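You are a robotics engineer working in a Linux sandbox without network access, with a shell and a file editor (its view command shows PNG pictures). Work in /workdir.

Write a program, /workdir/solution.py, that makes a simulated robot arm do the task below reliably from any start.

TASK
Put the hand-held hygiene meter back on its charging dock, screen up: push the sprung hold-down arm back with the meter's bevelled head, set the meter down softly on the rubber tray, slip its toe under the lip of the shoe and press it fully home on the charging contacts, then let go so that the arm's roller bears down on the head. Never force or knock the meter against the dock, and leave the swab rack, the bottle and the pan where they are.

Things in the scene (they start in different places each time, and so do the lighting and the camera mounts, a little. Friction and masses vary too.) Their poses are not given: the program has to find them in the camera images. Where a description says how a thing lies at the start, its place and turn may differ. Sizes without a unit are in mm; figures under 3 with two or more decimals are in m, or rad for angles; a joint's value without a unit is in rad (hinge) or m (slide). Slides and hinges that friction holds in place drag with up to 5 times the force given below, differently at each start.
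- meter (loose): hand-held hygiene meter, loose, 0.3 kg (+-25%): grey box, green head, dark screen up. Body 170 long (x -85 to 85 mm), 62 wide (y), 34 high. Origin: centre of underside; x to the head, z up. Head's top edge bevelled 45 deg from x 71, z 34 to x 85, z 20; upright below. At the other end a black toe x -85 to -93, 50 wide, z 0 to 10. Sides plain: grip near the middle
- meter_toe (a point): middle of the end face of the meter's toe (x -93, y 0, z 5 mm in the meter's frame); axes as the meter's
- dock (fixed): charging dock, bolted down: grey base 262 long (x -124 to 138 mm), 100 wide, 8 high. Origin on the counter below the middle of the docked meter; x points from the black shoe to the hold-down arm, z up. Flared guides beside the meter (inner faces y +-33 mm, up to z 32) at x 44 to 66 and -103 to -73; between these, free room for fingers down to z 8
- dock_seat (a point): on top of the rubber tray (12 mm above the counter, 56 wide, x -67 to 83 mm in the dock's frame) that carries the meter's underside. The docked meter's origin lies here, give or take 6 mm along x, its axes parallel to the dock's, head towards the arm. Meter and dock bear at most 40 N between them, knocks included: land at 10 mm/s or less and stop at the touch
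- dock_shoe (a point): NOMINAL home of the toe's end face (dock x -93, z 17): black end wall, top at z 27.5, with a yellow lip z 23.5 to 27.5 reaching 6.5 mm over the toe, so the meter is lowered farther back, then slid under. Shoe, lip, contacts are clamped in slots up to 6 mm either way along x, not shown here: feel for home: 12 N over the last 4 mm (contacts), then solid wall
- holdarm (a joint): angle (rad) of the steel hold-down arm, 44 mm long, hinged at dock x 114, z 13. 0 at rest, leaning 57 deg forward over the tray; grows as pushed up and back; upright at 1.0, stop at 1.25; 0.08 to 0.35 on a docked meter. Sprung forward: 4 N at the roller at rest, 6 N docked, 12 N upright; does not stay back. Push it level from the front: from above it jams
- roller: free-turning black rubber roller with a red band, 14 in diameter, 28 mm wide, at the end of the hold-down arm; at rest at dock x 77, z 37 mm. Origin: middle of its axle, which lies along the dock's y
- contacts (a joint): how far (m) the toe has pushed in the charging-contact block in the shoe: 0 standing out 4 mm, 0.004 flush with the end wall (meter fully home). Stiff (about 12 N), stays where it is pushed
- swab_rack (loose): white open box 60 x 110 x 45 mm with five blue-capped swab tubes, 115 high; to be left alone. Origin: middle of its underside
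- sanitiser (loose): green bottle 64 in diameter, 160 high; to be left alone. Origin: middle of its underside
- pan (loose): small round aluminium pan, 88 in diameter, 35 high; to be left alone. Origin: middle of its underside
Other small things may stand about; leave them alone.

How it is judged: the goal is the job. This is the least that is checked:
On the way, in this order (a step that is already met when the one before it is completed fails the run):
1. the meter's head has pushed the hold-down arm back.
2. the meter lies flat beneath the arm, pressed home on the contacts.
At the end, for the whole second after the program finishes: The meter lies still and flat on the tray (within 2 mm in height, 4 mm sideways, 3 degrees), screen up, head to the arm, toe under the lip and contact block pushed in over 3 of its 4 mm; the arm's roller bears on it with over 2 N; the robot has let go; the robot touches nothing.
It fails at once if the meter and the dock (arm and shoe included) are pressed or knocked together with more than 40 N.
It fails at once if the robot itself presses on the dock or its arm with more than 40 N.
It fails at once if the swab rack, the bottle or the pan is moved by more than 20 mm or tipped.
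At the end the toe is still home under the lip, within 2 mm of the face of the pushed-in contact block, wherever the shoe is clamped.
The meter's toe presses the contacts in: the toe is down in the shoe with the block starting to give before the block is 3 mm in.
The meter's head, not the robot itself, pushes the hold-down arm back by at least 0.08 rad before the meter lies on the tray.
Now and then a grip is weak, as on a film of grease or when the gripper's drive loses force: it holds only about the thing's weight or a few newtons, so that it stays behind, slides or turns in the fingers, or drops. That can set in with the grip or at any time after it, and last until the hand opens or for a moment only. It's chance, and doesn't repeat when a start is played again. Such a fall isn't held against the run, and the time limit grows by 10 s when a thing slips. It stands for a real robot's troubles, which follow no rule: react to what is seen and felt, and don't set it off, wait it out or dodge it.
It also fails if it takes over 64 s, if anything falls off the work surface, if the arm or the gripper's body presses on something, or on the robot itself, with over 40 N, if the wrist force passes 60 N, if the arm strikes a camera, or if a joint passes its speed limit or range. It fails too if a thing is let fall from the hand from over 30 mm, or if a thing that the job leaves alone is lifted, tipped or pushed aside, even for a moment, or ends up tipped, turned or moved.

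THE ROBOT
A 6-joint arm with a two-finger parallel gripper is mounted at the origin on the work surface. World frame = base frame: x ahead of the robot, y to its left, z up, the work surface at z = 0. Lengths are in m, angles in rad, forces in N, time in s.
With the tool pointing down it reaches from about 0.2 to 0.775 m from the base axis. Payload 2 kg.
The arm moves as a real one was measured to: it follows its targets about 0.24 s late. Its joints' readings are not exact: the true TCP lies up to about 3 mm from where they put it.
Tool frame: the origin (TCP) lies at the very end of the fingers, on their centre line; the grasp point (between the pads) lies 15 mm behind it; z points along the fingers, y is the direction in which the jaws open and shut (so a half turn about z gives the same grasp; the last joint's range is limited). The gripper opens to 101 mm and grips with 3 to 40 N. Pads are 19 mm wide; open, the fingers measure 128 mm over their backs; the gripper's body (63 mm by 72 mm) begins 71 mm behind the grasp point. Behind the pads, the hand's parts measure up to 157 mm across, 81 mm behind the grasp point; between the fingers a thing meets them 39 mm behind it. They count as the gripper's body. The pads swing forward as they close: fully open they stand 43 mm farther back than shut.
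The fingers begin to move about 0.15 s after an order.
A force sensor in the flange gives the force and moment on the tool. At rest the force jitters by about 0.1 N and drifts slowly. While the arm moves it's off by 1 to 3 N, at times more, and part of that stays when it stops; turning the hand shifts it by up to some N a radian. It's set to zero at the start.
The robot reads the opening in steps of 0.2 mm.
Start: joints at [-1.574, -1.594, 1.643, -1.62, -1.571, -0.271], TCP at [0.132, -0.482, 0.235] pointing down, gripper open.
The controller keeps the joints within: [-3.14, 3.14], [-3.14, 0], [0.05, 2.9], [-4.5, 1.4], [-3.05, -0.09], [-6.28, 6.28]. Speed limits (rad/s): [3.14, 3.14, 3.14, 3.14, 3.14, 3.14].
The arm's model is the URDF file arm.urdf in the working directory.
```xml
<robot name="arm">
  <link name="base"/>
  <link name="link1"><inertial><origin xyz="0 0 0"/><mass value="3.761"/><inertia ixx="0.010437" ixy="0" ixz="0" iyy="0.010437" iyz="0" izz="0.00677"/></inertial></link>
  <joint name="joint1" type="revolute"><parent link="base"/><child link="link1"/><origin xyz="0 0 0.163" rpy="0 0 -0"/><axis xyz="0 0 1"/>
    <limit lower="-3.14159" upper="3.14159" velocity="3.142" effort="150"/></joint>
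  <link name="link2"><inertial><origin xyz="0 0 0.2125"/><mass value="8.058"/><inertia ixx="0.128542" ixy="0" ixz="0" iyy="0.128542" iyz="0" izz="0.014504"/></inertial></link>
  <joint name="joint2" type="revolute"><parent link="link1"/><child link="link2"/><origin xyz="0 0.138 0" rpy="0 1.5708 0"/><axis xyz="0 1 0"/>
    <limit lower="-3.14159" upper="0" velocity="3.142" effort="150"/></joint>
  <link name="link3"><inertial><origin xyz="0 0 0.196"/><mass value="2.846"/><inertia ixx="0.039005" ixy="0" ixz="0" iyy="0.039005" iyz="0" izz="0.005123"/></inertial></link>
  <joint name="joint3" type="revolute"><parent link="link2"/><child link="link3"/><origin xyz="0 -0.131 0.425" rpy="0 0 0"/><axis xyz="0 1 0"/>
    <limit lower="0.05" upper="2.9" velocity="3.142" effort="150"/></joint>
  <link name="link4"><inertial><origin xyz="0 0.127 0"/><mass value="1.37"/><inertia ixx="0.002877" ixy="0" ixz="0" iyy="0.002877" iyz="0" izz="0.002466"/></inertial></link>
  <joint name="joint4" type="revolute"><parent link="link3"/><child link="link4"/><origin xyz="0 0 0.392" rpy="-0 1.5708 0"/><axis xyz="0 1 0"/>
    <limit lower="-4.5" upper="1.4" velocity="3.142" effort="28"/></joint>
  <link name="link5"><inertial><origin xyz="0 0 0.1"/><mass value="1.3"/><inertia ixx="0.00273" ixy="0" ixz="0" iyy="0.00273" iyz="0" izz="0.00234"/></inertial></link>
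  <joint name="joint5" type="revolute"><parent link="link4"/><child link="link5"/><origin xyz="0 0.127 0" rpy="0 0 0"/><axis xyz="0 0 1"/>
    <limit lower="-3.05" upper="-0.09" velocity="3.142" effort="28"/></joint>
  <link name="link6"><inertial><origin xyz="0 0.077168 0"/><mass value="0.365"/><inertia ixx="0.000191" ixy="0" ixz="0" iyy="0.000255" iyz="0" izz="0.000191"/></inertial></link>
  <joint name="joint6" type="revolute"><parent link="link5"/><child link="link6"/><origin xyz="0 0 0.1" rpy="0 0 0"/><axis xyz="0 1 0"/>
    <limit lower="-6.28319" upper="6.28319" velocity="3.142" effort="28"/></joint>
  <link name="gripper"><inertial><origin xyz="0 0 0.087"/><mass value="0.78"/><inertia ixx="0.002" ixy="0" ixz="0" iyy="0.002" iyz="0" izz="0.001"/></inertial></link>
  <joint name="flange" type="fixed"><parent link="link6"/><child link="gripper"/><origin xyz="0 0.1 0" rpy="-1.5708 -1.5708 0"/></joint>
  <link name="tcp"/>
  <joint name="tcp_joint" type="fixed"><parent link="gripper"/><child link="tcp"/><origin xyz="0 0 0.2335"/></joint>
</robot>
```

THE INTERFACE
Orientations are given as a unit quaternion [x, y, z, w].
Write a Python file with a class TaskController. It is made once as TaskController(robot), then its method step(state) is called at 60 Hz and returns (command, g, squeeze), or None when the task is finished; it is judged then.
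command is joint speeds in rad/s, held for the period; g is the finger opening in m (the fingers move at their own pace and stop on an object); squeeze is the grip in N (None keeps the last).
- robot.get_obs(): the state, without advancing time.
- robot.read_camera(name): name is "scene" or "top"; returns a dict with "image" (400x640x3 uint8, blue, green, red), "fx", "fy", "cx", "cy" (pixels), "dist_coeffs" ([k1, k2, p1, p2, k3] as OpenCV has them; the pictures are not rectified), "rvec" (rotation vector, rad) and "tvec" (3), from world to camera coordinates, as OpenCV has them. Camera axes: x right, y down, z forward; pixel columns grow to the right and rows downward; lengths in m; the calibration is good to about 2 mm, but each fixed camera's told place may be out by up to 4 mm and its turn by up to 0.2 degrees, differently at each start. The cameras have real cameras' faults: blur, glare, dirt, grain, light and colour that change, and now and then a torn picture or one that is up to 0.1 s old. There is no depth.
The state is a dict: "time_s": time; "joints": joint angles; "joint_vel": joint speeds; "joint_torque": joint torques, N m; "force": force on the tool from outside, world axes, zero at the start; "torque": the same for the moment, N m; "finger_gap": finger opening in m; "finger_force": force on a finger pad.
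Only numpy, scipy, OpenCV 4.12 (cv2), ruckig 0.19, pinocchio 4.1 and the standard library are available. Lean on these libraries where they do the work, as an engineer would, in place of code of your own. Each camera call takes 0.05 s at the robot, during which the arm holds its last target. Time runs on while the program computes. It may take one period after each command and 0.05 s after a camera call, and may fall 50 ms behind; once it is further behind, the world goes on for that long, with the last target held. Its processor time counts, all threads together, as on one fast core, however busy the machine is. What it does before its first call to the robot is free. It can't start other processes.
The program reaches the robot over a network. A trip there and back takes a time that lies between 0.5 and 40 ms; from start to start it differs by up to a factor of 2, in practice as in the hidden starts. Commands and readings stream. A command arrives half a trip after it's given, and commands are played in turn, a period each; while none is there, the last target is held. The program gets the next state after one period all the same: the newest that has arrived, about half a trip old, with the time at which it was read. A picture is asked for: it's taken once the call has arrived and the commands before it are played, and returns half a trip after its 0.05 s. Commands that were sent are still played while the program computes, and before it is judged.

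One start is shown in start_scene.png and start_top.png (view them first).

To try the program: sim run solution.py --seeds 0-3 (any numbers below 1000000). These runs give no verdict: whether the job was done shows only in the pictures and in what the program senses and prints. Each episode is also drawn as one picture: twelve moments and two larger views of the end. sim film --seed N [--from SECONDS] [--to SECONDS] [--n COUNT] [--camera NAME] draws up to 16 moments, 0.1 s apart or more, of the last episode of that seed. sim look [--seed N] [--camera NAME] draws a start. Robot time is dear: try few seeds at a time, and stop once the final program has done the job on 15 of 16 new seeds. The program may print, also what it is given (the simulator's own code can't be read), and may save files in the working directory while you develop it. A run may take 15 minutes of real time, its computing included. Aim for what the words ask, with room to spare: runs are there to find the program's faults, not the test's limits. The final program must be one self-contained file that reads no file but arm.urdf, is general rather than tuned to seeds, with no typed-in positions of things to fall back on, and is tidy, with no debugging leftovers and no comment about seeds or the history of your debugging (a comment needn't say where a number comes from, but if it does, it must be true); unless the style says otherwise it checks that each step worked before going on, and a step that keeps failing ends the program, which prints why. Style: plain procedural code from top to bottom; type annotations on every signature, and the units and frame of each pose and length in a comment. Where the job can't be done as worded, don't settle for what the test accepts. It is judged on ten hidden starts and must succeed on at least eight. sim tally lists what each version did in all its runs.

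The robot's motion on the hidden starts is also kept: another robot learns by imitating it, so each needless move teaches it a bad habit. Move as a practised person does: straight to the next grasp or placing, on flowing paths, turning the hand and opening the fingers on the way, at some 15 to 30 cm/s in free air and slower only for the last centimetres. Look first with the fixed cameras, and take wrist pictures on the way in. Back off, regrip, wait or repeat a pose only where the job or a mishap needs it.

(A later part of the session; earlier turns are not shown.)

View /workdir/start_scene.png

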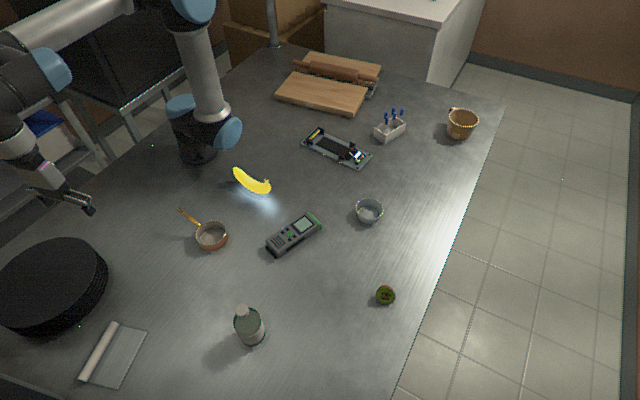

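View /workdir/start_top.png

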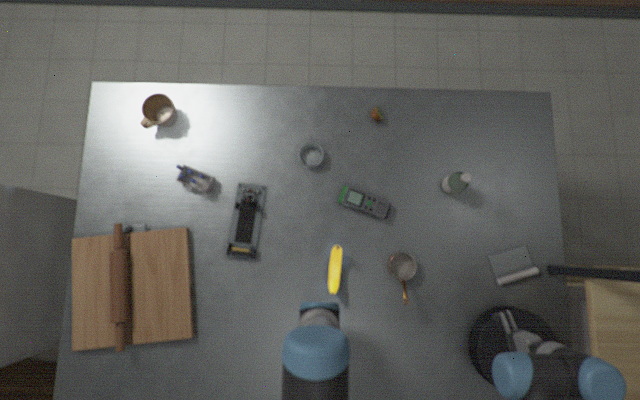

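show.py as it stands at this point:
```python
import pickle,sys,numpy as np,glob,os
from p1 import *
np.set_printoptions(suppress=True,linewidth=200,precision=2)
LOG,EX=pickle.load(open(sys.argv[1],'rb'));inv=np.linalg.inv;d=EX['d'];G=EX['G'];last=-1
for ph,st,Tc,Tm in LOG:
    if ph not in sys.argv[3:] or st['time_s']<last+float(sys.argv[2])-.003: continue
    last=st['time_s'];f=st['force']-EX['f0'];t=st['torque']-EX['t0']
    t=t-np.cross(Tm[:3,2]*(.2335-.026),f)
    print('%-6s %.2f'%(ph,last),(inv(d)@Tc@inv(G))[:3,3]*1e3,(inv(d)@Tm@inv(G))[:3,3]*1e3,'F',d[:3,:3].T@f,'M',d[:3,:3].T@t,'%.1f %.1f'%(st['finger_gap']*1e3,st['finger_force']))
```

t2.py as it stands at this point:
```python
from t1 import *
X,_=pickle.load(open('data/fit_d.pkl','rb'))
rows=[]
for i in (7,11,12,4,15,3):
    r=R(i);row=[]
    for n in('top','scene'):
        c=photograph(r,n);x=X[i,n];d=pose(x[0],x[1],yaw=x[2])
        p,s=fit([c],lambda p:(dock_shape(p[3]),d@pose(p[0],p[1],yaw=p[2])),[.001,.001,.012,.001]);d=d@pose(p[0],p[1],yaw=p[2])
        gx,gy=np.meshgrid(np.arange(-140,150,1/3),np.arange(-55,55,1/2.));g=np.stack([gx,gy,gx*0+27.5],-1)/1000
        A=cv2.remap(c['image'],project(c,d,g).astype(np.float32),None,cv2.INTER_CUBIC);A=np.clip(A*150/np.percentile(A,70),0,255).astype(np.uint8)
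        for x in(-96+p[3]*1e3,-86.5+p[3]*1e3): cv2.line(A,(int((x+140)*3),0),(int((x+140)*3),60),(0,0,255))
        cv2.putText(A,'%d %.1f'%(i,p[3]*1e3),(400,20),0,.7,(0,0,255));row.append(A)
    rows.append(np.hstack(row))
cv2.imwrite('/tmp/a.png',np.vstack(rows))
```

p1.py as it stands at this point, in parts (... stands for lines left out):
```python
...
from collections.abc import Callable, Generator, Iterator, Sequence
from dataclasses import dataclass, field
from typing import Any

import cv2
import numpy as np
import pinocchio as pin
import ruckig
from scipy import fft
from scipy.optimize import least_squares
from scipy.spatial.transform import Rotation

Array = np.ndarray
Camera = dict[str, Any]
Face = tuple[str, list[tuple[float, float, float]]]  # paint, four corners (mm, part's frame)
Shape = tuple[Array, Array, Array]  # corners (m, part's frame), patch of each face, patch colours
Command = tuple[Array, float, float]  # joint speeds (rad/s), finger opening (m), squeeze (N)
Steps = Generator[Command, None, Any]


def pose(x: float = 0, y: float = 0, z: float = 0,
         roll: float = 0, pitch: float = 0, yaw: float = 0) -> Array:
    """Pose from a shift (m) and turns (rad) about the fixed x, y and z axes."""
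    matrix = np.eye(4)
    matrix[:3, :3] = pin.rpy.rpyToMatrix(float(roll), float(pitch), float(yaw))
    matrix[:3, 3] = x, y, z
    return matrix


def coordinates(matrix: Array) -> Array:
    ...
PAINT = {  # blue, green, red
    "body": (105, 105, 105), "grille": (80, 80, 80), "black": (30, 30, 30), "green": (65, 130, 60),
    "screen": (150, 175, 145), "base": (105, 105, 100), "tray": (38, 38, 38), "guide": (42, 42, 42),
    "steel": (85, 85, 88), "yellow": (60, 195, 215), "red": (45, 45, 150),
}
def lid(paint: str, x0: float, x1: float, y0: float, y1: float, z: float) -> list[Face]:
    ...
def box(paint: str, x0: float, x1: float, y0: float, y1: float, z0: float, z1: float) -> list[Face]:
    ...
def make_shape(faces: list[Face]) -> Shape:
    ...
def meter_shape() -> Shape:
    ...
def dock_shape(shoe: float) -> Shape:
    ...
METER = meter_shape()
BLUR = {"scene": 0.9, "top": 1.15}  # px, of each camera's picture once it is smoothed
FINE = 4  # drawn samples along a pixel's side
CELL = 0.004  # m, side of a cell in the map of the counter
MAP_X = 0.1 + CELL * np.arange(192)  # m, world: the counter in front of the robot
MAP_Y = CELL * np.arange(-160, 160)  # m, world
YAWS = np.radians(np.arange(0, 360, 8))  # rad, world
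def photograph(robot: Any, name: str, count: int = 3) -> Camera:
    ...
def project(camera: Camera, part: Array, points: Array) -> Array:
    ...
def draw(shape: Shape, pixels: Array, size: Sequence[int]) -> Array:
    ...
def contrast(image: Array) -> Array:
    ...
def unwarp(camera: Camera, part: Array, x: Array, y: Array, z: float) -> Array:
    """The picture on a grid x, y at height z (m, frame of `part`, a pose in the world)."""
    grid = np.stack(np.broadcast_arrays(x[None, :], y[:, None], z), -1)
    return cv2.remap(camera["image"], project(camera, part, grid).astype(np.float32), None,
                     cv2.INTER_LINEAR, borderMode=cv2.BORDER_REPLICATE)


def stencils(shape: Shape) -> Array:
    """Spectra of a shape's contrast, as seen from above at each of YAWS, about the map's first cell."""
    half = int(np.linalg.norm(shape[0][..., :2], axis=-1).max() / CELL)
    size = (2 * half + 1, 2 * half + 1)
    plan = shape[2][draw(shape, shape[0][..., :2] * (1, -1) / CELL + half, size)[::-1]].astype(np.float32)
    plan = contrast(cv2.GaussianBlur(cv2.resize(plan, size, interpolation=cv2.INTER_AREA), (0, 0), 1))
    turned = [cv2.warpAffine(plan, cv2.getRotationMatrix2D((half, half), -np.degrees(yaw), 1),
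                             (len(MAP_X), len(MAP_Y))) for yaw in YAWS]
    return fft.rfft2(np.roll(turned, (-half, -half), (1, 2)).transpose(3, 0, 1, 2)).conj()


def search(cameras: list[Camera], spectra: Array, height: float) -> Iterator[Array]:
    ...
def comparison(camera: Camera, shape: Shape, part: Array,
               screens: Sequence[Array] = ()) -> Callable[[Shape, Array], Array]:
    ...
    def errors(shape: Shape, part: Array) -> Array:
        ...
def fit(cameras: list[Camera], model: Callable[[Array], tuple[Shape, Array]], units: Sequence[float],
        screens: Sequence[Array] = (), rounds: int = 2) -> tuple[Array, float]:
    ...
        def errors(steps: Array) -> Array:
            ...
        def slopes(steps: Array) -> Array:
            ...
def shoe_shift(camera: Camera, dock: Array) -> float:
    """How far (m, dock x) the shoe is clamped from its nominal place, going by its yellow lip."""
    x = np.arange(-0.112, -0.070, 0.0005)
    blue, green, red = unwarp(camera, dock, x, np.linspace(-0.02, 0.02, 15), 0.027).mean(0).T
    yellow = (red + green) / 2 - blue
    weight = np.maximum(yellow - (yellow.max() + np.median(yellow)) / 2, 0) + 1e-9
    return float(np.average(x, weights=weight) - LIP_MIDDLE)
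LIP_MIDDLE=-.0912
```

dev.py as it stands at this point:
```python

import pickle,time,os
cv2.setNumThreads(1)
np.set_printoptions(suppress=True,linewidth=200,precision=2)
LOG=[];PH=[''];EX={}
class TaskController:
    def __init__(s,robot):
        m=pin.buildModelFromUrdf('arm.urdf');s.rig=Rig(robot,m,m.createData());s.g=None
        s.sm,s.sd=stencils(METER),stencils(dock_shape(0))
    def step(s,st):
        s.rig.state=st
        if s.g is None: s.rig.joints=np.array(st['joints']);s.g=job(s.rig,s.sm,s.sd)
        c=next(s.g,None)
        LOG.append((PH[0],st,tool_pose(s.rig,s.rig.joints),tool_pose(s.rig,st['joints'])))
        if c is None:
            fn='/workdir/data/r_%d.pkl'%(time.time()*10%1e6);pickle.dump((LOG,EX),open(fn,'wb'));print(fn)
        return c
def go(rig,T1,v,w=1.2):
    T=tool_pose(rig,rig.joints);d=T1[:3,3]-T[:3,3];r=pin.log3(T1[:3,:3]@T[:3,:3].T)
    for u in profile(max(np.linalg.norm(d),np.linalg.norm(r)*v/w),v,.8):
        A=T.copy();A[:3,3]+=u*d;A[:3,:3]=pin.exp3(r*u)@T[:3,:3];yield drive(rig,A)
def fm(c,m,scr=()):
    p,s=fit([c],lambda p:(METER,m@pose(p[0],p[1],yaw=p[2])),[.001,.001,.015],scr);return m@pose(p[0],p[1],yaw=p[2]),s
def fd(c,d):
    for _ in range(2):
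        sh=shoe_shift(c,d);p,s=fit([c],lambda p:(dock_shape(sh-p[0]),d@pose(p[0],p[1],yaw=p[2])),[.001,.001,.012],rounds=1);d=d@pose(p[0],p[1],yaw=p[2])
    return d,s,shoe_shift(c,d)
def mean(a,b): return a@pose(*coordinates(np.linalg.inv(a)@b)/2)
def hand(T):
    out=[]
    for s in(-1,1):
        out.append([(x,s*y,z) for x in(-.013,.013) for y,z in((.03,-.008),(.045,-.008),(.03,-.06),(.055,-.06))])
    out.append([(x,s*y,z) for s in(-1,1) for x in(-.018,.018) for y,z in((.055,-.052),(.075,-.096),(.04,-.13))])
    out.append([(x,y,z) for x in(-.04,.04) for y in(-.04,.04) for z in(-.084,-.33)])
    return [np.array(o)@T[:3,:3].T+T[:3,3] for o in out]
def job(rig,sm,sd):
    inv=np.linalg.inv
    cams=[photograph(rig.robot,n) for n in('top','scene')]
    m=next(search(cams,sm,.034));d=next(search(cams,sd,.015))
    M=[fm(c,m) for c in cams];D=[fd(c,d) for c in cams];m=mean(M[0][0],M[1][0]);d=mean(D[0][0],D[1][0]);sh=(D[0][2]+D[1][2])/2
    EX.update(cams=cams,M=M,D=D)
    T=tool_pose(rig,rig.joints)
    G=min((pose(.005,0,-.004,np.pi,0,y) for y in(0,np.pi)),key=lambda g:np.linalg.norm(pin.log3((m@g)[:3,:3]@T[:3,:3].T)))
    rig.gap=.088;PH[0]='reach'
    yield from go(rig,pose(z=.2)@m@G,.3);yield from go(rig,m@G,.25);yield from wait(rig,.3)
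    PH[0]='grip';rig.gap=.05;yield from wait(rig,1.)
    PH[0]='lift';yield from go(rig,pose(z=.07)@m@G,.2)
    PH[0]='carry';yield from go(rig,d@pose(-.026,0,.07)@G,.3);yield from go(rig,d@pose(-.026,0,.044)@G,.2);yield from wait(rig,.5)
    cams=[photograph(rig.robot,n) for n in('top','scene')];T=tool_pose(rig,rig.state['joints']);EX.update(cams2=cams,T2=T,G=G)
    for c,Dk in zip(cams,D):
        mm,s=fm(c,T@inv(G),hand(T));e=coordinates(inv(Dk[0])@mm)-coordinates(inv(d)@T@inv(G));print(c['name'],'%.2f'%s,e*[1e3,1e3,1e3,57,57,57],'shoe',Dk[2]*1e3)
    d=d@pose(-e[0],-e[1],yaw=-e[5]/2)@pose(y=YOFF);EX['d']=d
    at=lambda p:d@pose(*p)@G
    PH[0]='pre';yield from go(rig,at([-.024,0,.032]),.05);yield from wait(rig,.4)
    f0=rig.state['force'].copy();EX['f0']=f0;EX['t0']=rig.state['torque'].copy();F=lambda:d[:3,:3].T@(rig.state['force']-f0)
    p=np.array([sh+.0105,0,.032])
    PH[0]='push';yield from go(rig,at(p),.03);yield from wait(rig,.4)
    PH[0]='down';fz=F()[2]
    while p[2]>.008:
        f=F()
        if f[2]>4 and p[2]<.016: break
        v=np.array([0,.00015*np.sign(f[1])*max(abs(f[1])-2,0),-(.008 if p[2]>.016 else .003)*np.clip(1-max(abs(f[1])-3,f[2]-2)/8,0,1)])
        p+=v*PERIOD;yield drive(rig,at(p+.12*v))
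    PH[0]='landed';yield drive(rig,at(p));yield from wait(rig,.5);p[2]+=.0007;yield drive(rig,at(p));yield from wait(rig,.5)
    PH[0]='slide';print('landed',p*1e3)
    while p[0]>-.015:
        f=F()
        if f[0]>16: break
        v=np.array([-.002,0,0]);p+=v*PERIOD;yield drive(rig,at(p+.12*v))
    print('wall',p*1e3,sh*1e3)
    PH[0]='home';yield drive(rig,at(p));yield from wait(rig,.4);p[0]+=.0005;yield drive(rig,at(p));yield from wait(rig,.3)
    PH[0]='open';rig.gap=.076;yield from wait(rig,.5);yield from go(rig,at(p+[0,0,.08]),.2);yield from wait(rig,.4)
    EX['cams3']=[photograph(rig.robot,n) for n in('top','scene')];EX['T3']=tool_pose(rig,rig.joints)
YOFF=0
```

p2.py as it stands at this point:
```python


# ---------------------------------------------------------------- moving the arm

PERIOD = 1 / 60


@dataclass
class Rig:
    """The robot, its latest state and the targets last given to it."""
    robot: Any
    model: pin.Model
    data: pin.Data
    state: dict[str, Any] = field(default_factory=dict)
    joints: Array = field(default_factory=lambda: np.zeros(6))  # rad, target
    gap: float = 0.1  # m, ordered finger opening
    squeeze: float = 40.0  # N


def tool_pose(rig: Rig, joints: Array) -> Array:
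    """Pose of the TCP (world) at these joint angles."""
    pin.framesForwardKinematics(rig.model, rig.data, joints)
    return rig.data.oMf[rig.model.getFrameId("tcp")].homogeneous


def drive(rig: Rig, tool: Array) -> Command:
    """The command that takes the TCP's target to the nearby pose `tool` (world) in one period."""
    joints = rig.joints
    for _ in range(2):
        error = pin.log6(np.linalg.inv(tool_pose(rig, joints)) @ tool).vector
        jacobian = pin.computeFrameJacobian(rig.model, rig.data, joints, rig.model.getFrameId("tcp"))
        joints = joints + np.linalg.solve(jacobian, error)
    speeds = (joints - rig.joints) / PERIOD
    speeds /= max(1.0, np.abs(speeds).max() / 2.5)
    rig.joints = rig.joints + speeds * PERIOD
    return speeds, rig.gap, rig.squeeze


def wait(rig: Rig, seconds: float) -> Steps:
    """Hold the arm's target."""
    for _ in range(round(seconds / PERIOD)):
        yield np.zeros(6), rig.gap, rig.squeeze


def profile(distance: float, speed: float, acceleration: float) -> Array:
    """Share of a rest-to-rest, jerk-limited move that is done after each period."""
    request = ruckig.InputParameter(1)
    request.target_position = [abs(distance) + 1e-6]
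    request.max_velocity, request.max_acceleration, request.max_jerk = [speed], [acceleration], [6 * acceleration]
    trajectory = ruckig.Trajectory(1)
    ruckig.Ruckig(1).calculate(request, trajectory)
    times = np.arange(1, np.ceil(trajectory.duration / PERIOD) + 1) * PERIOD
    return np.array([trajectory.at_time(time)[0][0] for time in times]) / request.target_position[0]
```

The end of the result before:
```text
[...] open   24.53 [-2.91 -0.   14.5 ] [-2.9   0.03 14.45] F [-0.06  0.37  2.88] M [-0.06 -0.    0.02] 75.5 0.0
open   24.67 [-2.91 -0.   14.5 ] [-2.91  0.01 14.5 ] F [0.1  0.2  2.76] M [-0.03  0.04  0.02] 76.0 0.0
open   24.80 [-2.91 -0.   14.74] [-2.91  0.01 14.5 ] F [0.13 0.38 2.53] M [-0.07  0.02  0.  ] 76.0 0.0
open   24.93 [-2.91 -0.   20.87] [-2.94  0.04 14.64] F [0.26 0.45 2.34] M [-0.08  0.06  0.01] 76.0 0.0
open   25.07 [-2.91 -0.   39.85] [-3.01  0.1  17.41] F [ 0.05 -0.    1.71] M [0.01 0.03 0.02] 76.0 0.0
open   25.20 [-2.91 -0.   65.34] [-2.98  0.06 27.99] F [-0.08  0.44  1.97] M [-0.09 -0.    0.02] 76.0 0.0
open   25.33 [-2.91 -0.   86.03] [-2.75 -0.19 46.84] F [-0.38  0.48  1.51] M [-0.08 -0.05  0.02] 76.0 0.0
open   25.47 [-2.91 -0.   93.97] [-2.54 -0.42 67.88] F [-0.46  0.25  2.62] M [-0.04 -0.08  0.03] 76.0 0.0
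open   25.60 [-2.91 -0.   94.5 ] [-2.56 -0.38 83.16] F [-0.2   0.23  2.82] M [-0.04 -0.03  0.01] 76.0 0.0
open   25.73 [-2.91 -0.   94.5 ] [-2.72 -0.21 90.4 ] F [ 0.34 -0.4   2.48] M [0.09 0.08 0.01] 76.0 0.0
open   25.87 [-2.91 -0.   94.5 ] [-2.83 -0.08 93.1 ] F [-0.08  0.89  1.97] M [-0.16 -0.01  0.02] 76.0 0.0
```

```bash
cd /workdir; cat > crops.py <<'E'
import pickle,sys
from p1 import *
exec(open('dev.py').read().split('def hand')[1].split('def job')[0].join(['def hand','']))
rows=[]
for fn in sys.argv[1:]:
  LOG,EX=pickle.load(open(fn,'rb'));row=[]
  for k in('cams2','cams3'):
    for c in EX[k]:
        u=project(c,EX['d'],np.array([0,0,.05])).astype(int);lo=u-(55,60)
        A=cv2.resize(np.clip(c['image'][lo[1]:lo[1]+110,lo[0]:lo[0]+110]*1.3,0,255).astype(np.uint8),None,fx=4,fy=4,interpolation=cv2.INTER_CUBIC)
        if k=='cams2':
            for h in hand(EX['T2']): cv2.polylines(A,[cv2.convexHull(np.int32((project(c,np.eye(4),h)-lo+.5)*4))],1,(0,0,255))
        row.append(A)
  rows.append(np.hstack(row))
cv2.imwrite('/tmp/a.png',np.vstack(rows))
E
python crops.py data/r_*
```

View /tmp/a.png

View /workdir/pics/film_19_1.png

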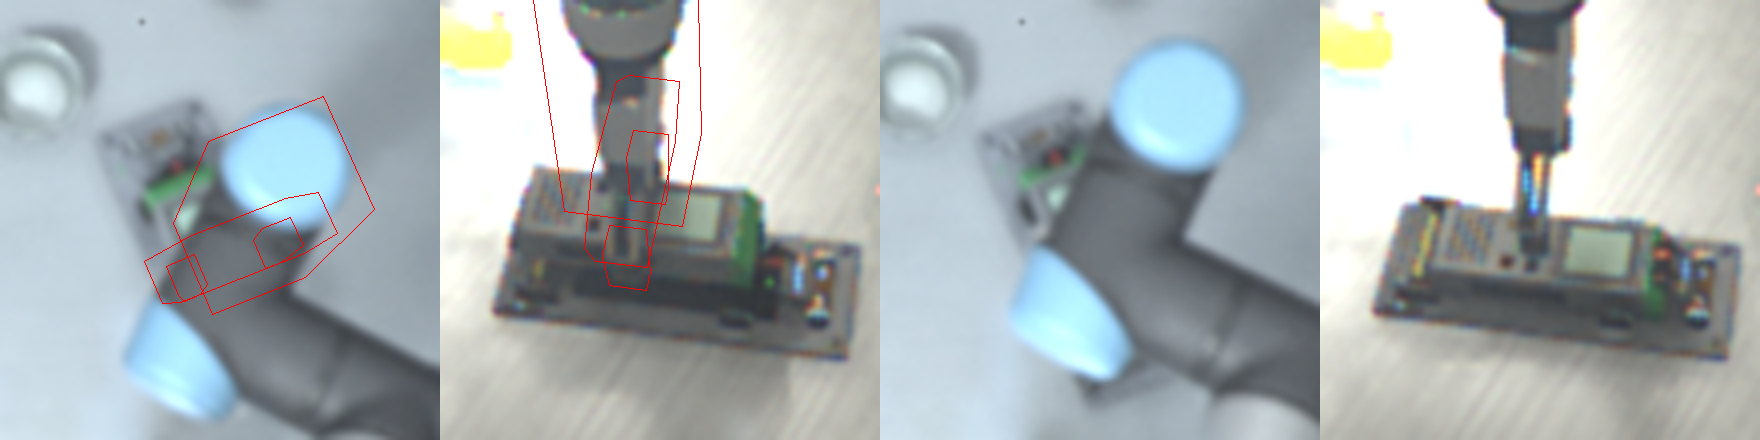

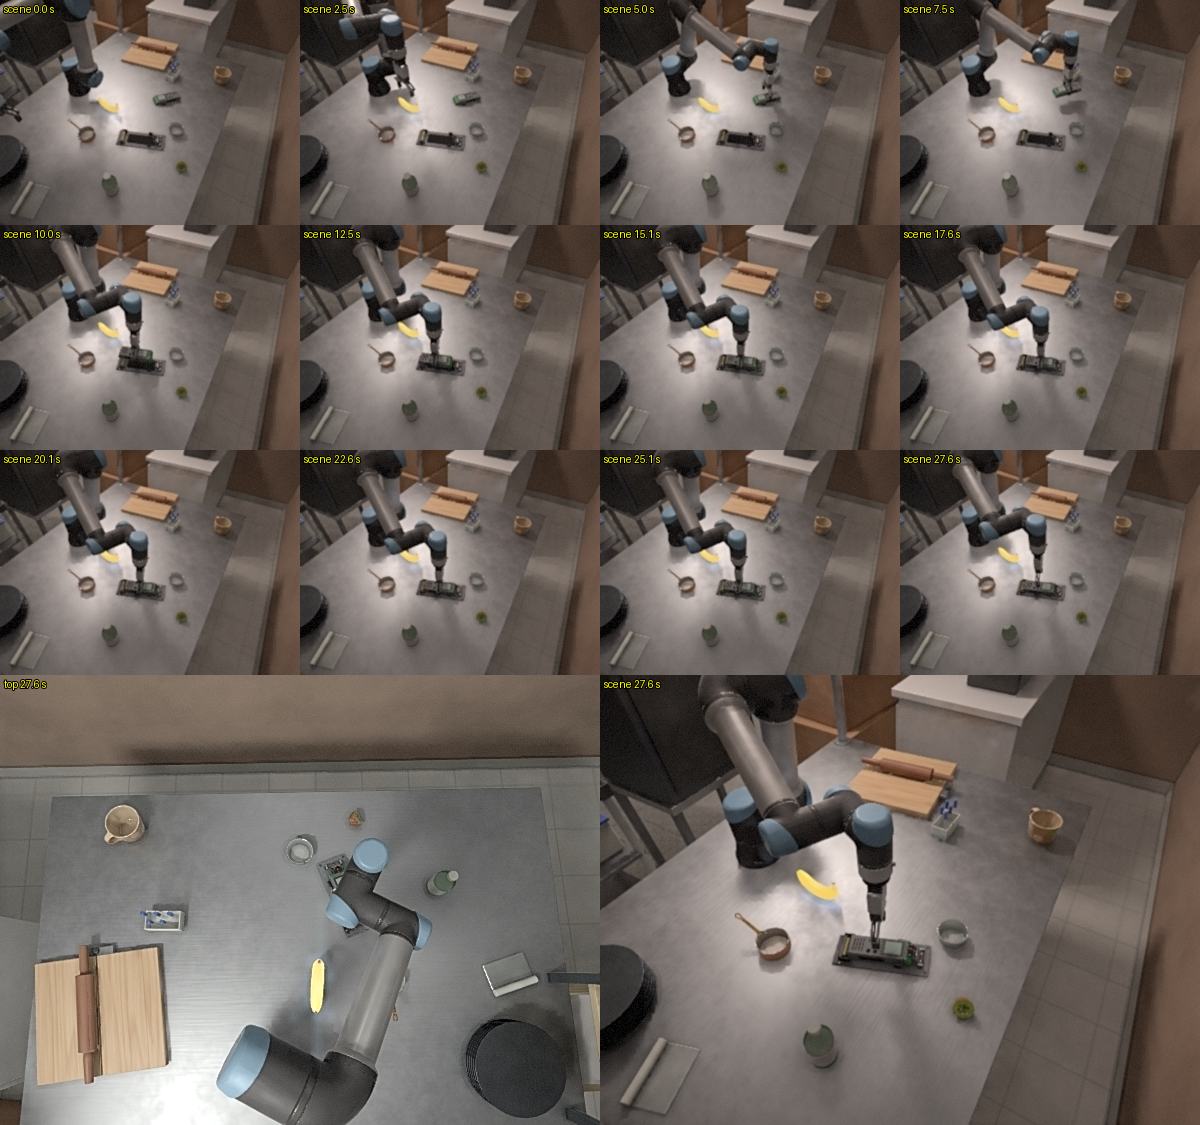

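```bash
cd /workdir; cat > t3.py <<'E'
import pickle,sys
from p1 import *
np.set_printoptions(suppress=True,linewidth=200,precision=2)
inv=np.linalg.inv
def hand(T):
    out=[]
    for s in(-1,1):
        out.append([(x,s*y,z) for x in(-.011,.011) for y,z in((.03,-.009),(.043,-.009),(.03,-.06),(.055,-.06))])
    out.append([(x,s*y,z) for s in(-1,1) for x in(-.016,.016) for y,z in((.05,-.054),(.07,-.096),(.04,-.13))])
    out.append([(x,y,z) for x in(-.033,.033) for y in(-.036,.036) for z in(-.086,-.2)])
    return [np.array(o)@T[:3,:3].T+T[:3,3] for o in out]
LOG,EX=pickle.load(open(sys.argv[1],'rb'));G=EX['G'];D=EX['D'][1][0];U=np.array([1e3]*3+[57.3]*3)
ims=[]
for k,T,m0 in(('cams2',EX['T2'],EX['T2']@inv(G)),('cams3',EX['T3'],D@pose(z=.012))):
    c=EX[k][1];print(k,coordinates(inv(D)@m0)*U)
    for off in((0,0),(.005,0),(.005,.005),(-.004,.004)):
      for free in([0,1,5],[0,1,4,5]):
        def mk(p):
            v=np.zeros(6);v[free]=p;return METER,m0@pose(*off)@pose(*v)
        p,s=fit([c],mk,np.array([.001,.001,.001,.02,.015,.015])[free],hand(T),3);print(off,coordinates(inv(D)@mk(p)[1])*U,round(s,3))
    u=project(c,D,np.array([0,0,.04])).astype(int);lo=u-(55,40)
    A=cv2.resize(np.clip(c['image'][lo[1]:lo[1]+70,lo[0]:lo[0]+110]*1.3,0,255).astype(np.uint8),None,fx=8,fy=8,interpolation=cv2.INTER_CUBIC);B=A.copy()
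    for h in hand(T): cv2.polylines(B,[cv2.convexHull(np.int32((project(c,np.eye(4),h)-lo+.5)*8))],1,(0,0,255))
    cv2.polylines(B,np.int32((project(c,mk(p)[1],METER[0])-lo+.5)*8),1,(255,255,0));ims.append(np.hstack([A,B]))
cv2.imwrite('/tmp/a.png',np.vstack(ims))
E
python t3.py data/r_*
```

View /tmp/a.png

```text
cams2 [-27.66   4.73  43.9    0.03   0.03  -0.14]
(0, 0) [-21.     4.52  43.89   0.03   0.03   0.19] 0.21
(0, 0) [-21.15   4.45  43.89   0.03  -4.13  -2.81] 0.151
(0.005, 0) [-24.91   7.02  43.9    0.03   0.03  -1.24] 0.432
(0.005, 0) [-20.67   4.51  43.89   0.03  -4.5   -3.2 ] 0.291
(0.005, 0.005) [-20.75   4.41  43.89   0.03   0.03   0.05] 0.243
(0.005, 0.005) [-20.95   4.32  43.89   0.03  -4.36  -2.9 ] 0.207
(-0.004, 0.004) [-20.78   4.37  43.89   0.03   0.03   0.08] 0.242
(-0.004, 0.004) [-20.91   4.27  43.89   0.03  -4.23  -2.76] 0.218
cams3 [ 0.  0. 12.  0. -0.  0.]
(0, 0) [-2.48 -0.09 12.    0.   -0.    0.22] 0.402
(0, 0) [-1.45 -0.03 12.    0.   -1.75 -0.95] 0.39
(0.005, 0) [-2.54  0.15 12.    0.   -0.    0.2 ] 0.391
(0.005, 0) [-1.65 -0.07 12.    0.   -1.47 -0.72] 0.387
(0.005, 0.005) [-2.45 -0.2  12.    0.   -0.    0.22] 0.413
(0.005, 0.005) [-1.35 -0.04 12.    0.   -1.81 -0.8 ] 0.389
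(-0.004, 0.004) [-2.49 -0.08 12.    0.   -0.    0.26] 0.405
(-0.004, 0.004) [-1.31 -0.14 12.    0.   -1.98 -0.97] 0.374
```

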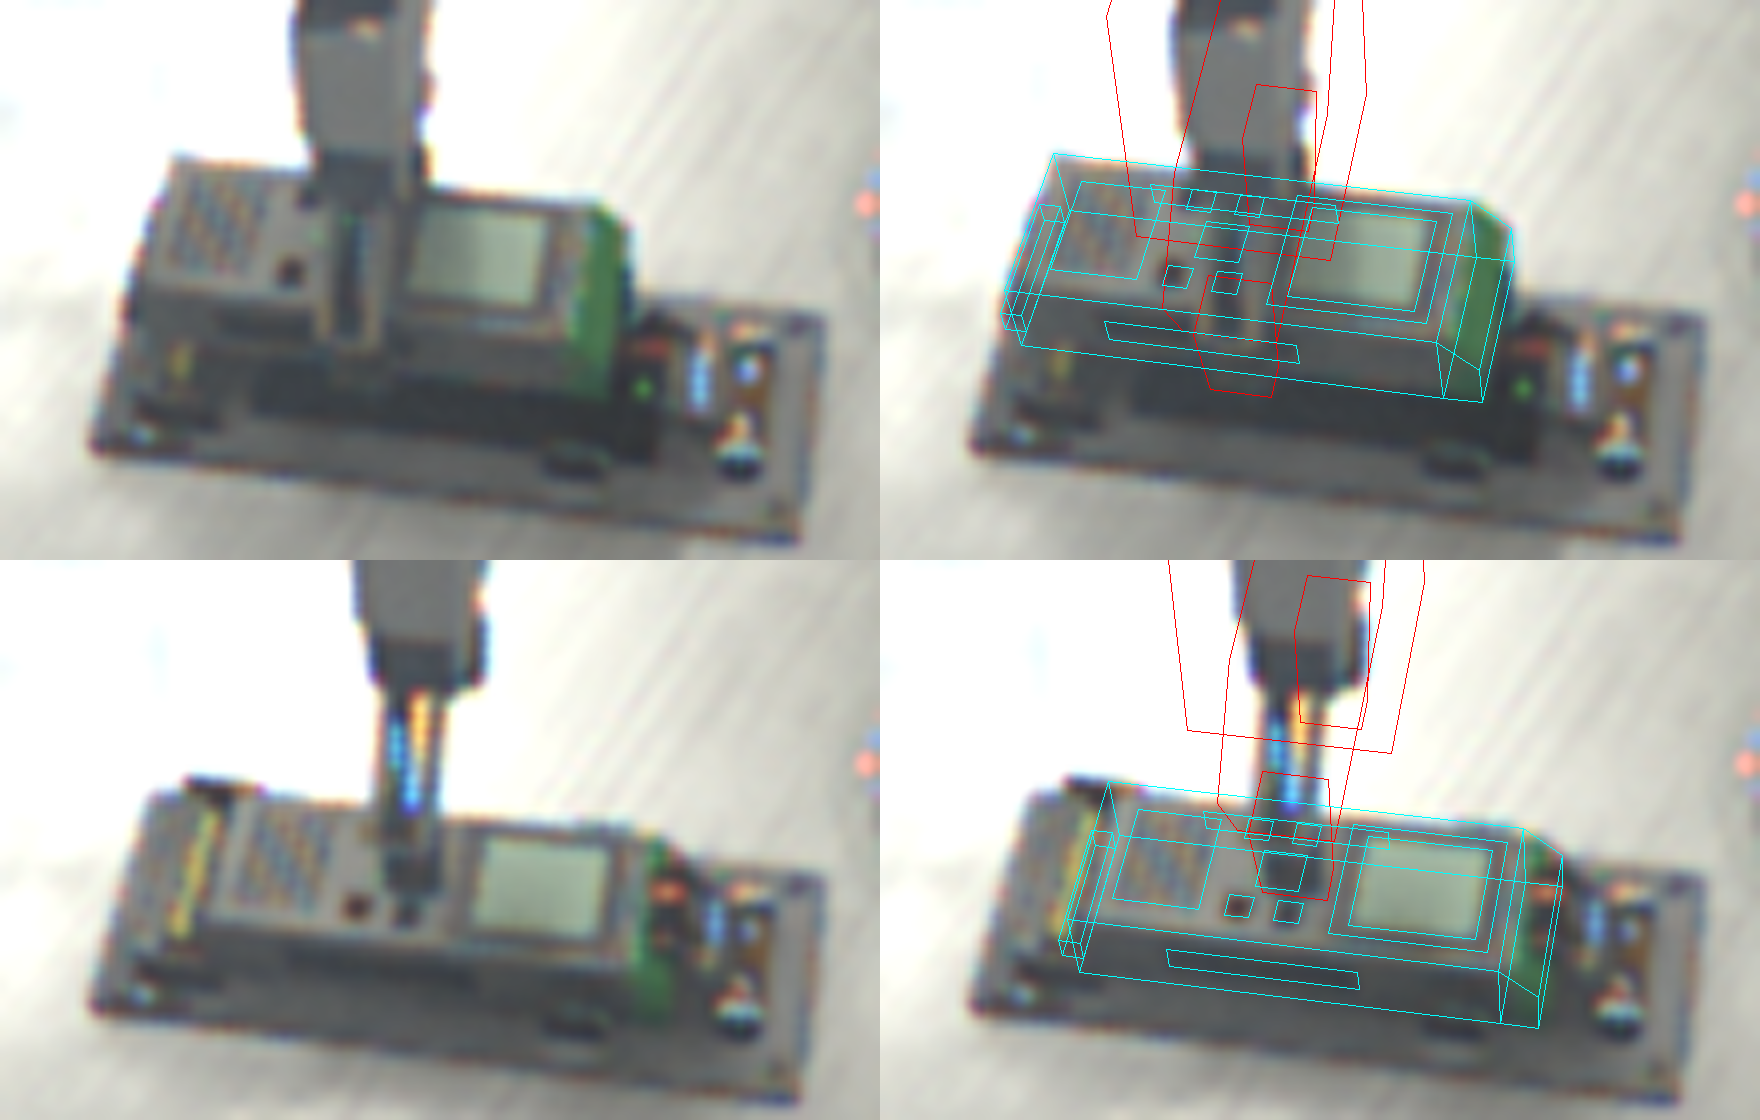

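```bash
cd /workdir; python - <<'E'
s=open('p1.py').read()
s=s.replace("LIP_MIDDLE=-.0912\n","").replace("YAWS = np","LIP_MIDDLE = -0.0908  # m, dock x of the middle of the yellow strip on a shoe at its nominal place\nYAWS = np")
s=s.replace('''def stencils(shape: Shape) -> Array:
    """Spectra of a shape's contrast, as seen from above at each of YAWS, about the map's first cell."""
    half = int(np.linalg.norm(shape[0][..., :2], axis=-1).max() / CELL)
    size = (2 * half + 1, 2 * half + 1)
    plan = shape[2][draw(shape, shape[0][..., :2] * (1, -1) / CELL + half, size)[::-1]].astype(np.float32)
    plan = contrast(cv2.GaussianBlur(cv2.resize(plan, size, interpolation=cv2.INTER_AREA), (0, 0), 1))
''','''def plan_view(shape: Shape, cell: float, half: int) -> Array:
    """A shape from above, `half` cells of side `cell` (m) either way of its origin; rows run along y."""
    size = (2 * half + 1, 2 * half + 1)
    plan = shape[2][draw(shape, shape[0][..., :2] * (1, -1) / cell + half, size)[::-1]].astype(np.float32)
    return cv2.GaussianBlur(cv2.resize(plan, size, interpolation=cv2.INTER_AREA), (0, 0), 0.0035 / cell)


def stencils(shape: Shape) -> Array:
    """Spectra of a shape's contrast, as seen from above at each of YAWS, about the map's first cell."""
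    half = int(np.linalg.norm(shape[0][..., :2], axis=-1).max() / CELL)
    plan = contrast(plan_view(shape, CELL, half))
''')
s+='''

def fit_dock(camera: Camera, dock: Array) -> tuple[Array, float]:
    """The dock's pose (world) in one camera, from a rough one, and the misfit."""
    for _ in range(2):
        shoe = shoe_shift(camera, dock)
        (x, y, yaw), misfit = fit([camera], lambda p: (dock_shape(shoe - p[0]), dock @ pose(p[0], p[1], yaw=p[2])),
                                  [0.001, 0.001, 0.012], rounds=1)
        dock = dock @ pose(x, y, yaw=yaw)
    return dock, misfit


def fit_meter(cameras: list[Camera], meter: Array, free: Sequence[int],
              screens: Sequence[Array] = ()) -> tuple[Array, float]:
    """The meter's pose (world), from a rough one whose `free` coordinates may change, and the misfit."""
    axes = np.eye(6)[list(free)]
    change, misfit = fit(cameras, lambda p: (METER, meter @ pose(*p @ axes)),
                         axes @ [0.001, 0.001, 0.0015, 0.04, 0.02, 0.015], screens)
    return meter @ pose(*change @ axes), misfit


def find_dock(cameras: list[Camera], spectra: Array) -> tuple[Array, float, dict[str, Array]]:
    """The dock's pose (world) and its shoe's shift (m, dock x).

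    Also returns, by camera name, the shift (m, world) from that pose to where the camera sees the dock.
    """
    for rough in search(cameras, spectra, 0.015):
        docks, misfits = zip(*(fit_dock(camera, rough) for camera in cameras))
        dock = docks[0] @ pose(*coordinates(inv(docks[0]) @ docks[1]) / 2)
        offsets = {camera["name"]: (seen - dock)[:3, 3] for camera, seen in zip(cameras, docks)}
        if np.mean(misfits) < 0.33 and np.abs(list(offsets.values())).max() < 0.01:
            shoe = np.mean([shoe_shift(camera, seen) for camera, seen in zip(cameras, docks)])
            return dock, float(np.clip(shoe, -0.006, 0.006)), offsets
    raise Mishap("the dock is not to be seen")


def aligned(camera: Camera, offsets: dict[str, Array]) -> Camera:
    """A camera with its told place corrected so that it sees the dock where the other one does."""
    return {**camera, "tvec": camera["tvec"] + camera["rotation"] @ offsets[camera["name"]]}


def find_meter(cameras: list[Camera], spectra: Array, flat: bool) -> Array:
    """The meter's pose (world); unless it is known to lie `flat` on the counter it may be propped up."""
    for rough in search(cameras, spectra, 0.034 if flat else 0.044):
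        meter, misfit = fit_meter(cameras, rough, (0, 1, 5))
        if not flat:
            guesses = [(rough, 1.0)] + [fit_meter(cameras, rough @ pose(z=z), range(6)) for z in (0.004, 0.018)]
            propped = min(guesses, key=lambda guess: guess[1])
            if propped[1] < 0.9 * misfit:
                meter, misfit = propped
        if misfit < 0.35:
            return meter
    raise Mishap("the meter is not to be seen, screen up")


def hand_outline(tool: Array) -> list[Array]:
    """Corners (m, world) of convex bodies around the fingers, linkage and gripper; `tool` is the TCP (world)."""
    bodies = [[(x, side * y, z) for x in (-12, 12) for y, z in ((30, -9), (43, -9), (30, -60), (55, -60))]
              for side in (-1, 1)]  # mm, tool frame
    bodies.append([(x, side * y, z) for side in (-1, 1) for x in (-16, 16) for y, z in ((50, -54), (70, -96))])
    bodies.append([(x, y, z) for x in (-25, 25) for y in (-36, 36) for z in (-86, -200)])
    return [np.array(body) / 1000 @ tool[:3, :3].T + tool[:3, 3] for body in bodies]


def find_by_screen(camera: Camera, meter: Array, tool: Array) -> tuple[Array, float]:
    """The pose (world) of the meter, close to `meter` (world) and partly behind the hand at `tool` (world).

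    Only its own x and y are measured. Also returns how well its front half matches, up to 1.
    """
    cell = 0.002  # m
    front = plan_view(METER, cell, 45)[32:59, 54:86]  # meter x 18 to 80 mm, y -26 to 26 mm
    view = unwarp(camera, meter, cell * np.arange(9 - 12, 41 + 12), cell * np.arange(-13 - 10, 14 + 10), 0.034)
    _, match, _, (column, row) = cv2.minMaxLoc(cv2.matchTemplate(contrast(view), contrast(front), cv2.TM_CCOEFF_NORMED))
    rough = meter @ pose(cell * (column - 12), cell * (row - 10))
    return fit_meter([camera], rough, (0, 1), hand_outline(tool))[0], match
'''
s=s.replace('from scipy import fft','from numpy.linalg import inv, norm\nfrom scipy import fft').replace('np.linalg.norm','norm')
s=s.replace('''def pose(x''','''class Mishap(Exception):
    """A step did not work; the message says why."""


def pose(x''')
open('p1.py','w').write(s)
s=open('p2.py').read().replace('np.linalg.inv','inv')
s=s.replace('PERIOD = 1 / 60\n','''PERIOD = 1 / 60
LAG = 0.12  # s, the part of the arm's lateness that leading the target makes up for
SPEED = 0.3  # m/s, in free air
TURN_SPEED = 1.6  # rad/s
''')
s+='''

def travel(rig: Rig, goal: Array, height: float, rise: float, fall: float) -> Iterator[Command]:
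    """Arc to the TCP pose `goal` (world) by way of `height` (m, world z), turning on the way.

    The first `rise` and the last `fall` (m) of the way are straight up and down.
    """
    start = tool_pose(rig, rig.joints)
    top = max(height, start[2, 3], goal[2, 3])
    shift = np.r_[(goal - start)[:2, 3], 0]
    turn = pin.log3(goal[:3, :3] @ start[:3, :3].T)
    up = (top - start[2, 3]) * profile(top - start[2, 3], SPEED, 0.8)
    down = (top - goal[2, 3]) * profile(top - goal[2, 3], SPEED, 0.6)
    across = profile(max(norm(shift), norm(turn) * SPEED / TURN_SPEED), SPEED, 0.7)
    leave = np.searchsorted(up, min(rise, up[-1]))
    sink = max(leave + len(across) - np.searchsorted(down, down[-1] - fall), leave)
    for tick in range(max(len(up), leave + len(across), sink + len(down))):
        risen, share, sunk = (np.interp(tick - begin, np.arange(len(leg)), leg, left=0)
                              for leg, begin in ((up, 0), (across, leave), (down, sink)))
        tool = pose(*start[:3, 3] + share * shift + (0, 0, risen - sunk))
        tool[:3, :3] = pin.exp3(share * turn) @ start[:3, :3]
        yield drive(rig, tool)


def settle(rig: Rig, within: float) -> Steps:
    """Wait until the TCP is `within` (m) of its target."""
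    for _ in range(60):
        if norm((tool_pose(rig, rig.state["joints"]) - tool_pose(rig, rig.joints))[:3, 3]) < within:
            return
        yield from wait(rig, PERIOD)
    raise Mishap("the arm does not reach its target")


def resting_force(rig: Rig) -> Steps:
    """Return the wrist force (N, world), averaged over a moment at rest."""
    readings = []
    for _ in range(6):
        yield from wait(rig, PERIOD)
        readings.append(rig.state["force"])
    return np.mean(readings, axis=0)


@dataclass
class Hold:
    """The held meter, steered by feel in the dock's frame."""
    dock: Array  # pose of the dock (world)
    grip: Array  # pose of the TCP (meter frame)
    tare: Array  # N, world: wrist force with the meter hanging free
    target: Array  # m, dock frame: where the meter's origin is steered to
    velocity: Array = field(default_factory=lambda: np.zeros(3))  # m/s, dock frame
    force: Array = field(default_factory=lambda: np.zeros(3))  # N, dock frame: on the meter, smoothed


def position(rig: Rig, hold: Hold) -> Array:
    """Where the joints' readings put the meter's origin (m, dock frame)."""
    return (inv(hold.dock) @ tool_pose(rig, rig.state["joints"]) @ inv(hold.grip))[:3, 3]


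def steer(rig: Rig, hold: Hold, velocity: Sequence[float]) -> Steps:
    """Move the meter for a period at `velocity` (m/s, dock frame), giving way to the side guides."""
    give = 0.0005 * (hold.force[1] - np.clip(hold.force[1], -2.5, 2.5))
    hold.velocity += np.clip(np.add(velocity, (0, give, 0)) - hold.velocity, -0.3 * PERIOD, 0.3 * PERIOD)
    hold.target += hold.velocity * PERIOD
    yield drive(rig, hold.dock @ pose(*hold.target + LAG * hold.velocity) @ hold.grip)
    hold.force += 0.5 * (hold.dock[:3, :3].T @ (rig.state["force"] - hold.tare) - hold.force)
    check_grip(rig)
'''
open('p2.py','w').write(s)
E
cat > p3.py <<'E'


# ---------------------------------------------------------------- the job

WIDTH = 0.062  # m, of the meter
GRIP = pose(0.004, 0, -0.004, roll=np.pi)  # TCP (meter frame); the fingertips stand 11 mm behind it here
TRAY = 0.012  # m, dock z
HOVER = np.array([-0.028, 0, 0.040])  # m, dock frame: meter's origin, head short of the roller, above the guides
PUSH_HEIGHT = 0.032  # m, dock z of the meter's underside: above the shoe, below the roller's axle
ROLLER_TOUCH = -0.015  # m, dock x of the meter's origin as its head meets the roller


def check_grip(rig: Rig) -> None:
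    """Make sure that the meter is between the fingers."""
    if abs(rig.state["finger_gap"] - WIDTH) > 0.005:
        raise Mishap("the meter is not in the fingers")


def pick(rig: Rig, meter: Array) -> Steps:
    """Grip the meter lying at `meter` (world); return the TCP's pose in the meter's frame."""
    tool = tool_pose(rig, rig.joints)
    grip = max((GRIP, GRIP @ pose(yaw=np.pi)), key=lambda option: (meter @ option)[:3, 0] @ tool[:3, 0])
    rig.gap, rig.squeeze = 0.086, 40.0
    yield from travel(rig, meter @ grip, 0.2, 0.05, 0.06)
    yield from settle(rig, 0.003)
    rig.gap = WIDTH - 0.012
    yield from wait(rig, 0.5)
    check_grip(rig)
    return grip


def carry(rig: Rig, dock: Array, grip: Array, offsets: dict[str, Array]) -> Steps:
    """Bring the meter over the dock (pose, world) and see how it hangs there; return the Hold."""
    for command in travel(rig, dock @ pose(*HOVER) @ grip, 0.075, 0.045, 0.012):
        yield command
        check_grip(rig)
    yield from settle(rig, 0.001)
    camera = aligned(photograph(rig.robot, "scene"), offsets)
    tool = tool_pose(rig, rig.state["joints"])
    seen, match = find_by_screen(camera, tool @ inv(grip), tool)
    error = (inv(tool @ inv(grip)) @ seen)[:3, 3]
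    print('hover', error * 1e3, match); EX.update(cams2=[camera], T2=tool)
    tare = yield from resting_force(rig)
    return Hold(dock, inv(pose(*error)) @ grip, tare, HOVER + error)


def push_arm(rig: Rig, hold: Hold, shoe: float) -> Steps:
    """Push the arm back with the head until the toe is past the lip; `shoe` is its shift (m, dock x)."""
    while hold.force[0] > -3:
        rest = np.array([0, 0, PUSH_HEIGHT]) - hold.target
        lined_up = np.clip(1 - norm(rest[1:]) / 0.006, 0, 1)
        yield from steer(rig, hold, (0.03 * lined_up, *np.clip(8 * rest[1:], -0.025, 0.025)))
    error = ROLLER_TOUCH - position(rig, hold)[0]
    print('roller', error * 1e3, hold.target)
    hold.grip = pose(-error) @ hold.grip
    hold.target[0] += error
    while (rest := shoe + 0.012 - hold.target[0]) > 0.0005:
        yield from steer(rig, hold, (min(0.03, 8 * rest), 0, 0))


def land(rig: Rig, hold: Hold) -> Steps:
    """Lower the meter between the guides until it lies flat on the tray."""
    while hold.force[2] < 10:
        speed = np.interp(hold.target[2] - TRAY, (0.003, 0.005), (0.003, 0.01))
        yield from steer(rig, hold, (0, 0, -speed * np.clip((14 - hold.force[2]) / 12, 0, 1)))
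    print('land', position(rig, hold) * 1e3)


def press_home(rig: Rig, hold: Hold, shoe: float) -> Steps:
    """Slide the toe under the lip and press it against the end wall; `shoe` is its shift (m, dock x)."""
    while hold.force[0] < 23 and hold.target[0] > shoe - 0.012:
        yield from steer(rig, hold, (-0.004, 0, 0.00015 * (hold.force[2] - 1)))
    print('wall', position(rig, hold) * 1e3, shoe * 1e3)
    for _ in range(30):
        yield from steer(rig, hold, (0.0005 * max(hold.force[0] - 4, 0), 0, 0))


def job(rig: Rig, meter_spectra: Array, dock_spectra: Array) -> Steps:
    cameras = [photograph(rig.robot, name) for name in ("top", "scene")]
    dock, shoe, offsets = find_dock(cameras, dock_spectra)
    meter = find_meter([aligned(camera, offsets) for camera in cameras], meter_spectra, True)
    grip = yield from pick(rig, meter)
    hold = yield from carry(rig, dock, grip, offsets)
    yield from push_arm(rig, hold, shoe)
    yield from land(rig, hold)
    yield from press_home(rig, hold, shoe)
    rig.gap = WIDTH + 0.014
    yield from wait(rig, 0.35)
    yield from travel(rig, pose(z=0.09) @ tool_pose(rig, rig.joints), 0, 0.09, 0)
    yield from settle(rig, 0.005)
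    camera = aligned(photograph(rig.robot, "scene"), offsets)
    seen, match = find_by_screen(camera, dock @ pose(shoe, 0, TRAY), tool_pose(rig, rig.state["joints"]))
    print('end', (inv(dock) @ seen)[:3, 3] * 1e3, match)


class TaskController:
    """Plays the job, a command each period."""

    def __init__(self, robot: Any) -> None:
        cv2.setNumThreads(1)
        model = pin.buildModelFromUrdf("arm.urdf")
        self.rig = Rig(robot, model, model.createData())
        self.steps = job(self.rig, stencils(METER), stencils(dock_shape(0)))

    def step(self, state: dict[str, Any]) -> Command | None:
        """The next command, or None when the job is over."""
        if not self.rig.state:
            self.rig.joints = np.array(state["joints"])
        self.rig.state = state
        return next(self.steps, None)
E
cat > dev.py <<'E'


import pickle,time
np.set_printoptions(suppress=True,linewidth=200,precision=2)
LOG=[];EX={};PICS=[]
_photo=photograph
def photograph(*a,**k):
    c=_photo(*a,**k);PICS.append((len(LOG),dict(c,image=c['image'].astype(np.float16))));return c
_TC=TaskController
class TaskController(_TC):
    def step(s,st):
        try: c=_TC.step(s,st)
        except Exception:
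            import traceback;traceback.print_exc(file=__import__('sys').stdout);c=None
        g=s.steps;names=[];hold=None
        while g is not None and g.gi_frame is not None:
            names.append(g.gi_code.co_name);hold=g.gi_frame.f_locals.get('hold',hold);g=g.gi_yieldfrom
        names=[n for n in names if n not in('job','attempt','steer','wait','travel','settle','resting_force')]
        ph=names[0] if names else 'job'
        h=None if hold is None else (hold.dock,hold.grip.copy(),hold.tare.copy(),hold.target.copy())
        LOG.append((ph,st,tool_pose(s.rig,s.rig.joints),tool_pose(s.rig,st['joints']),h,s.rig.squeeze))
        if c is not None and 'TAMPER' in globals(): c=TAMPER(ph,st,c,h)
        if st['time_s']>70: c=None
        if c is None:
            fn='/workdir/data/r_%d.pkl'%(time.time()*10%1e6);pickle.dump((LOG,EX,PICS),open(fn,'wb'))
            P=[(l[0],l[1]['time_s']) for i,l in enumerate(LOG) if i==0 or l[0]!=LOG[i-1][0]]
            print(fn,' '.join('%s@%.1f'%p for p in P))
        return c
E
cat > show.py <<'E'
import pickle,sys,numpy as np
np.set_printoptions(suppress=True,linewidth=200,formatter={'float':lambda v:'%6.2f'%v})
LOG=pickle.load(open(sys.argv[1],'rb'))[0];inv=np.linalg.inv;last=-1
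t0,t1=(float(sys.argv[3]),float(sys.argv[4])) if len(sys.argv)>3 else (0,99)
for ph,st,Tc,Tm,h,sq in LOG:
    if h is None: tq=st['torque']
    if st['time_s']<last+float(sys.argv[2])-.003 or not t0<=st['time_s']<=t1 or (h is None and len(sys.argv)<4): continue
    last=st['time_s']
    if h is None: print('%-6s %.2f'%(ph[:6],last),Tm[:3,3]*1e3,st['force'],'%.1f %.1f'%(st['finger_gap']*1e3,st['finger_force']));continue
    d,G,f0,p=h;f=st['force']-f0;t=st['torque']-tq-np.cross(Tm[:3,2]*(.3235-.026),f)
    print('%-6s %.2f'%(ph[:6],last),p*1e3,(inv(d)@Tm@inv(G))[:3,3]*1e3,'F',d[:3,:3].T@f,'M',d[:3,:3].T@t,'%.1f %.1f'%(st['finger_gap']*1e3,st['finger_force']))
E
rm data/r_*; cat p1.py p2.py p3.py dev.py > probe.py; sim run probe.py --seeds 1; python show.py $(ls -t data/r_*|head -1) .1
```

```text
seed 1: ran (6.92 s, 0.22 s of it while the program computed)
  peaks (forces smoothed over 0.04 s; joint_speed as a share of its limit): {'wrist_N': 7.6, 'joint_speed': 0.38}
  printed:
    Traceback (most recent call last):
      File "/workdir/probe.py", line 583, in step
        try: c=_TC.step(s,st)
               ~~~~~~~~^^^^^^
      File "/workdir/probe.py", line 571, in step
        return next(self.steps, None)
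      File "/workdir/probe.py", line 544, in job
        hold = yield from carry(rig, dock, grip, offsets)
               ^^^^^^^^^^^^^^^^^^^^^^^^^^^^^^^^^^^^^^^^^^
      File "/workdir/probe.py", line 497, in carry
        check_grip(rig)
        ~~~~~~~~~~^^^^^
      File "/workdir/probe.py", line 477, in check_grip
        raise Mishap("the meter is not in the fingers")
    program.Mishap: the meter is not in the fingers
    /workdir/data/r_215919.pkl pick@0.0 carry@5.0 job@5.6
seed 1 drawn, picture: /workdir/pics/film_20_1.png
1 run
```

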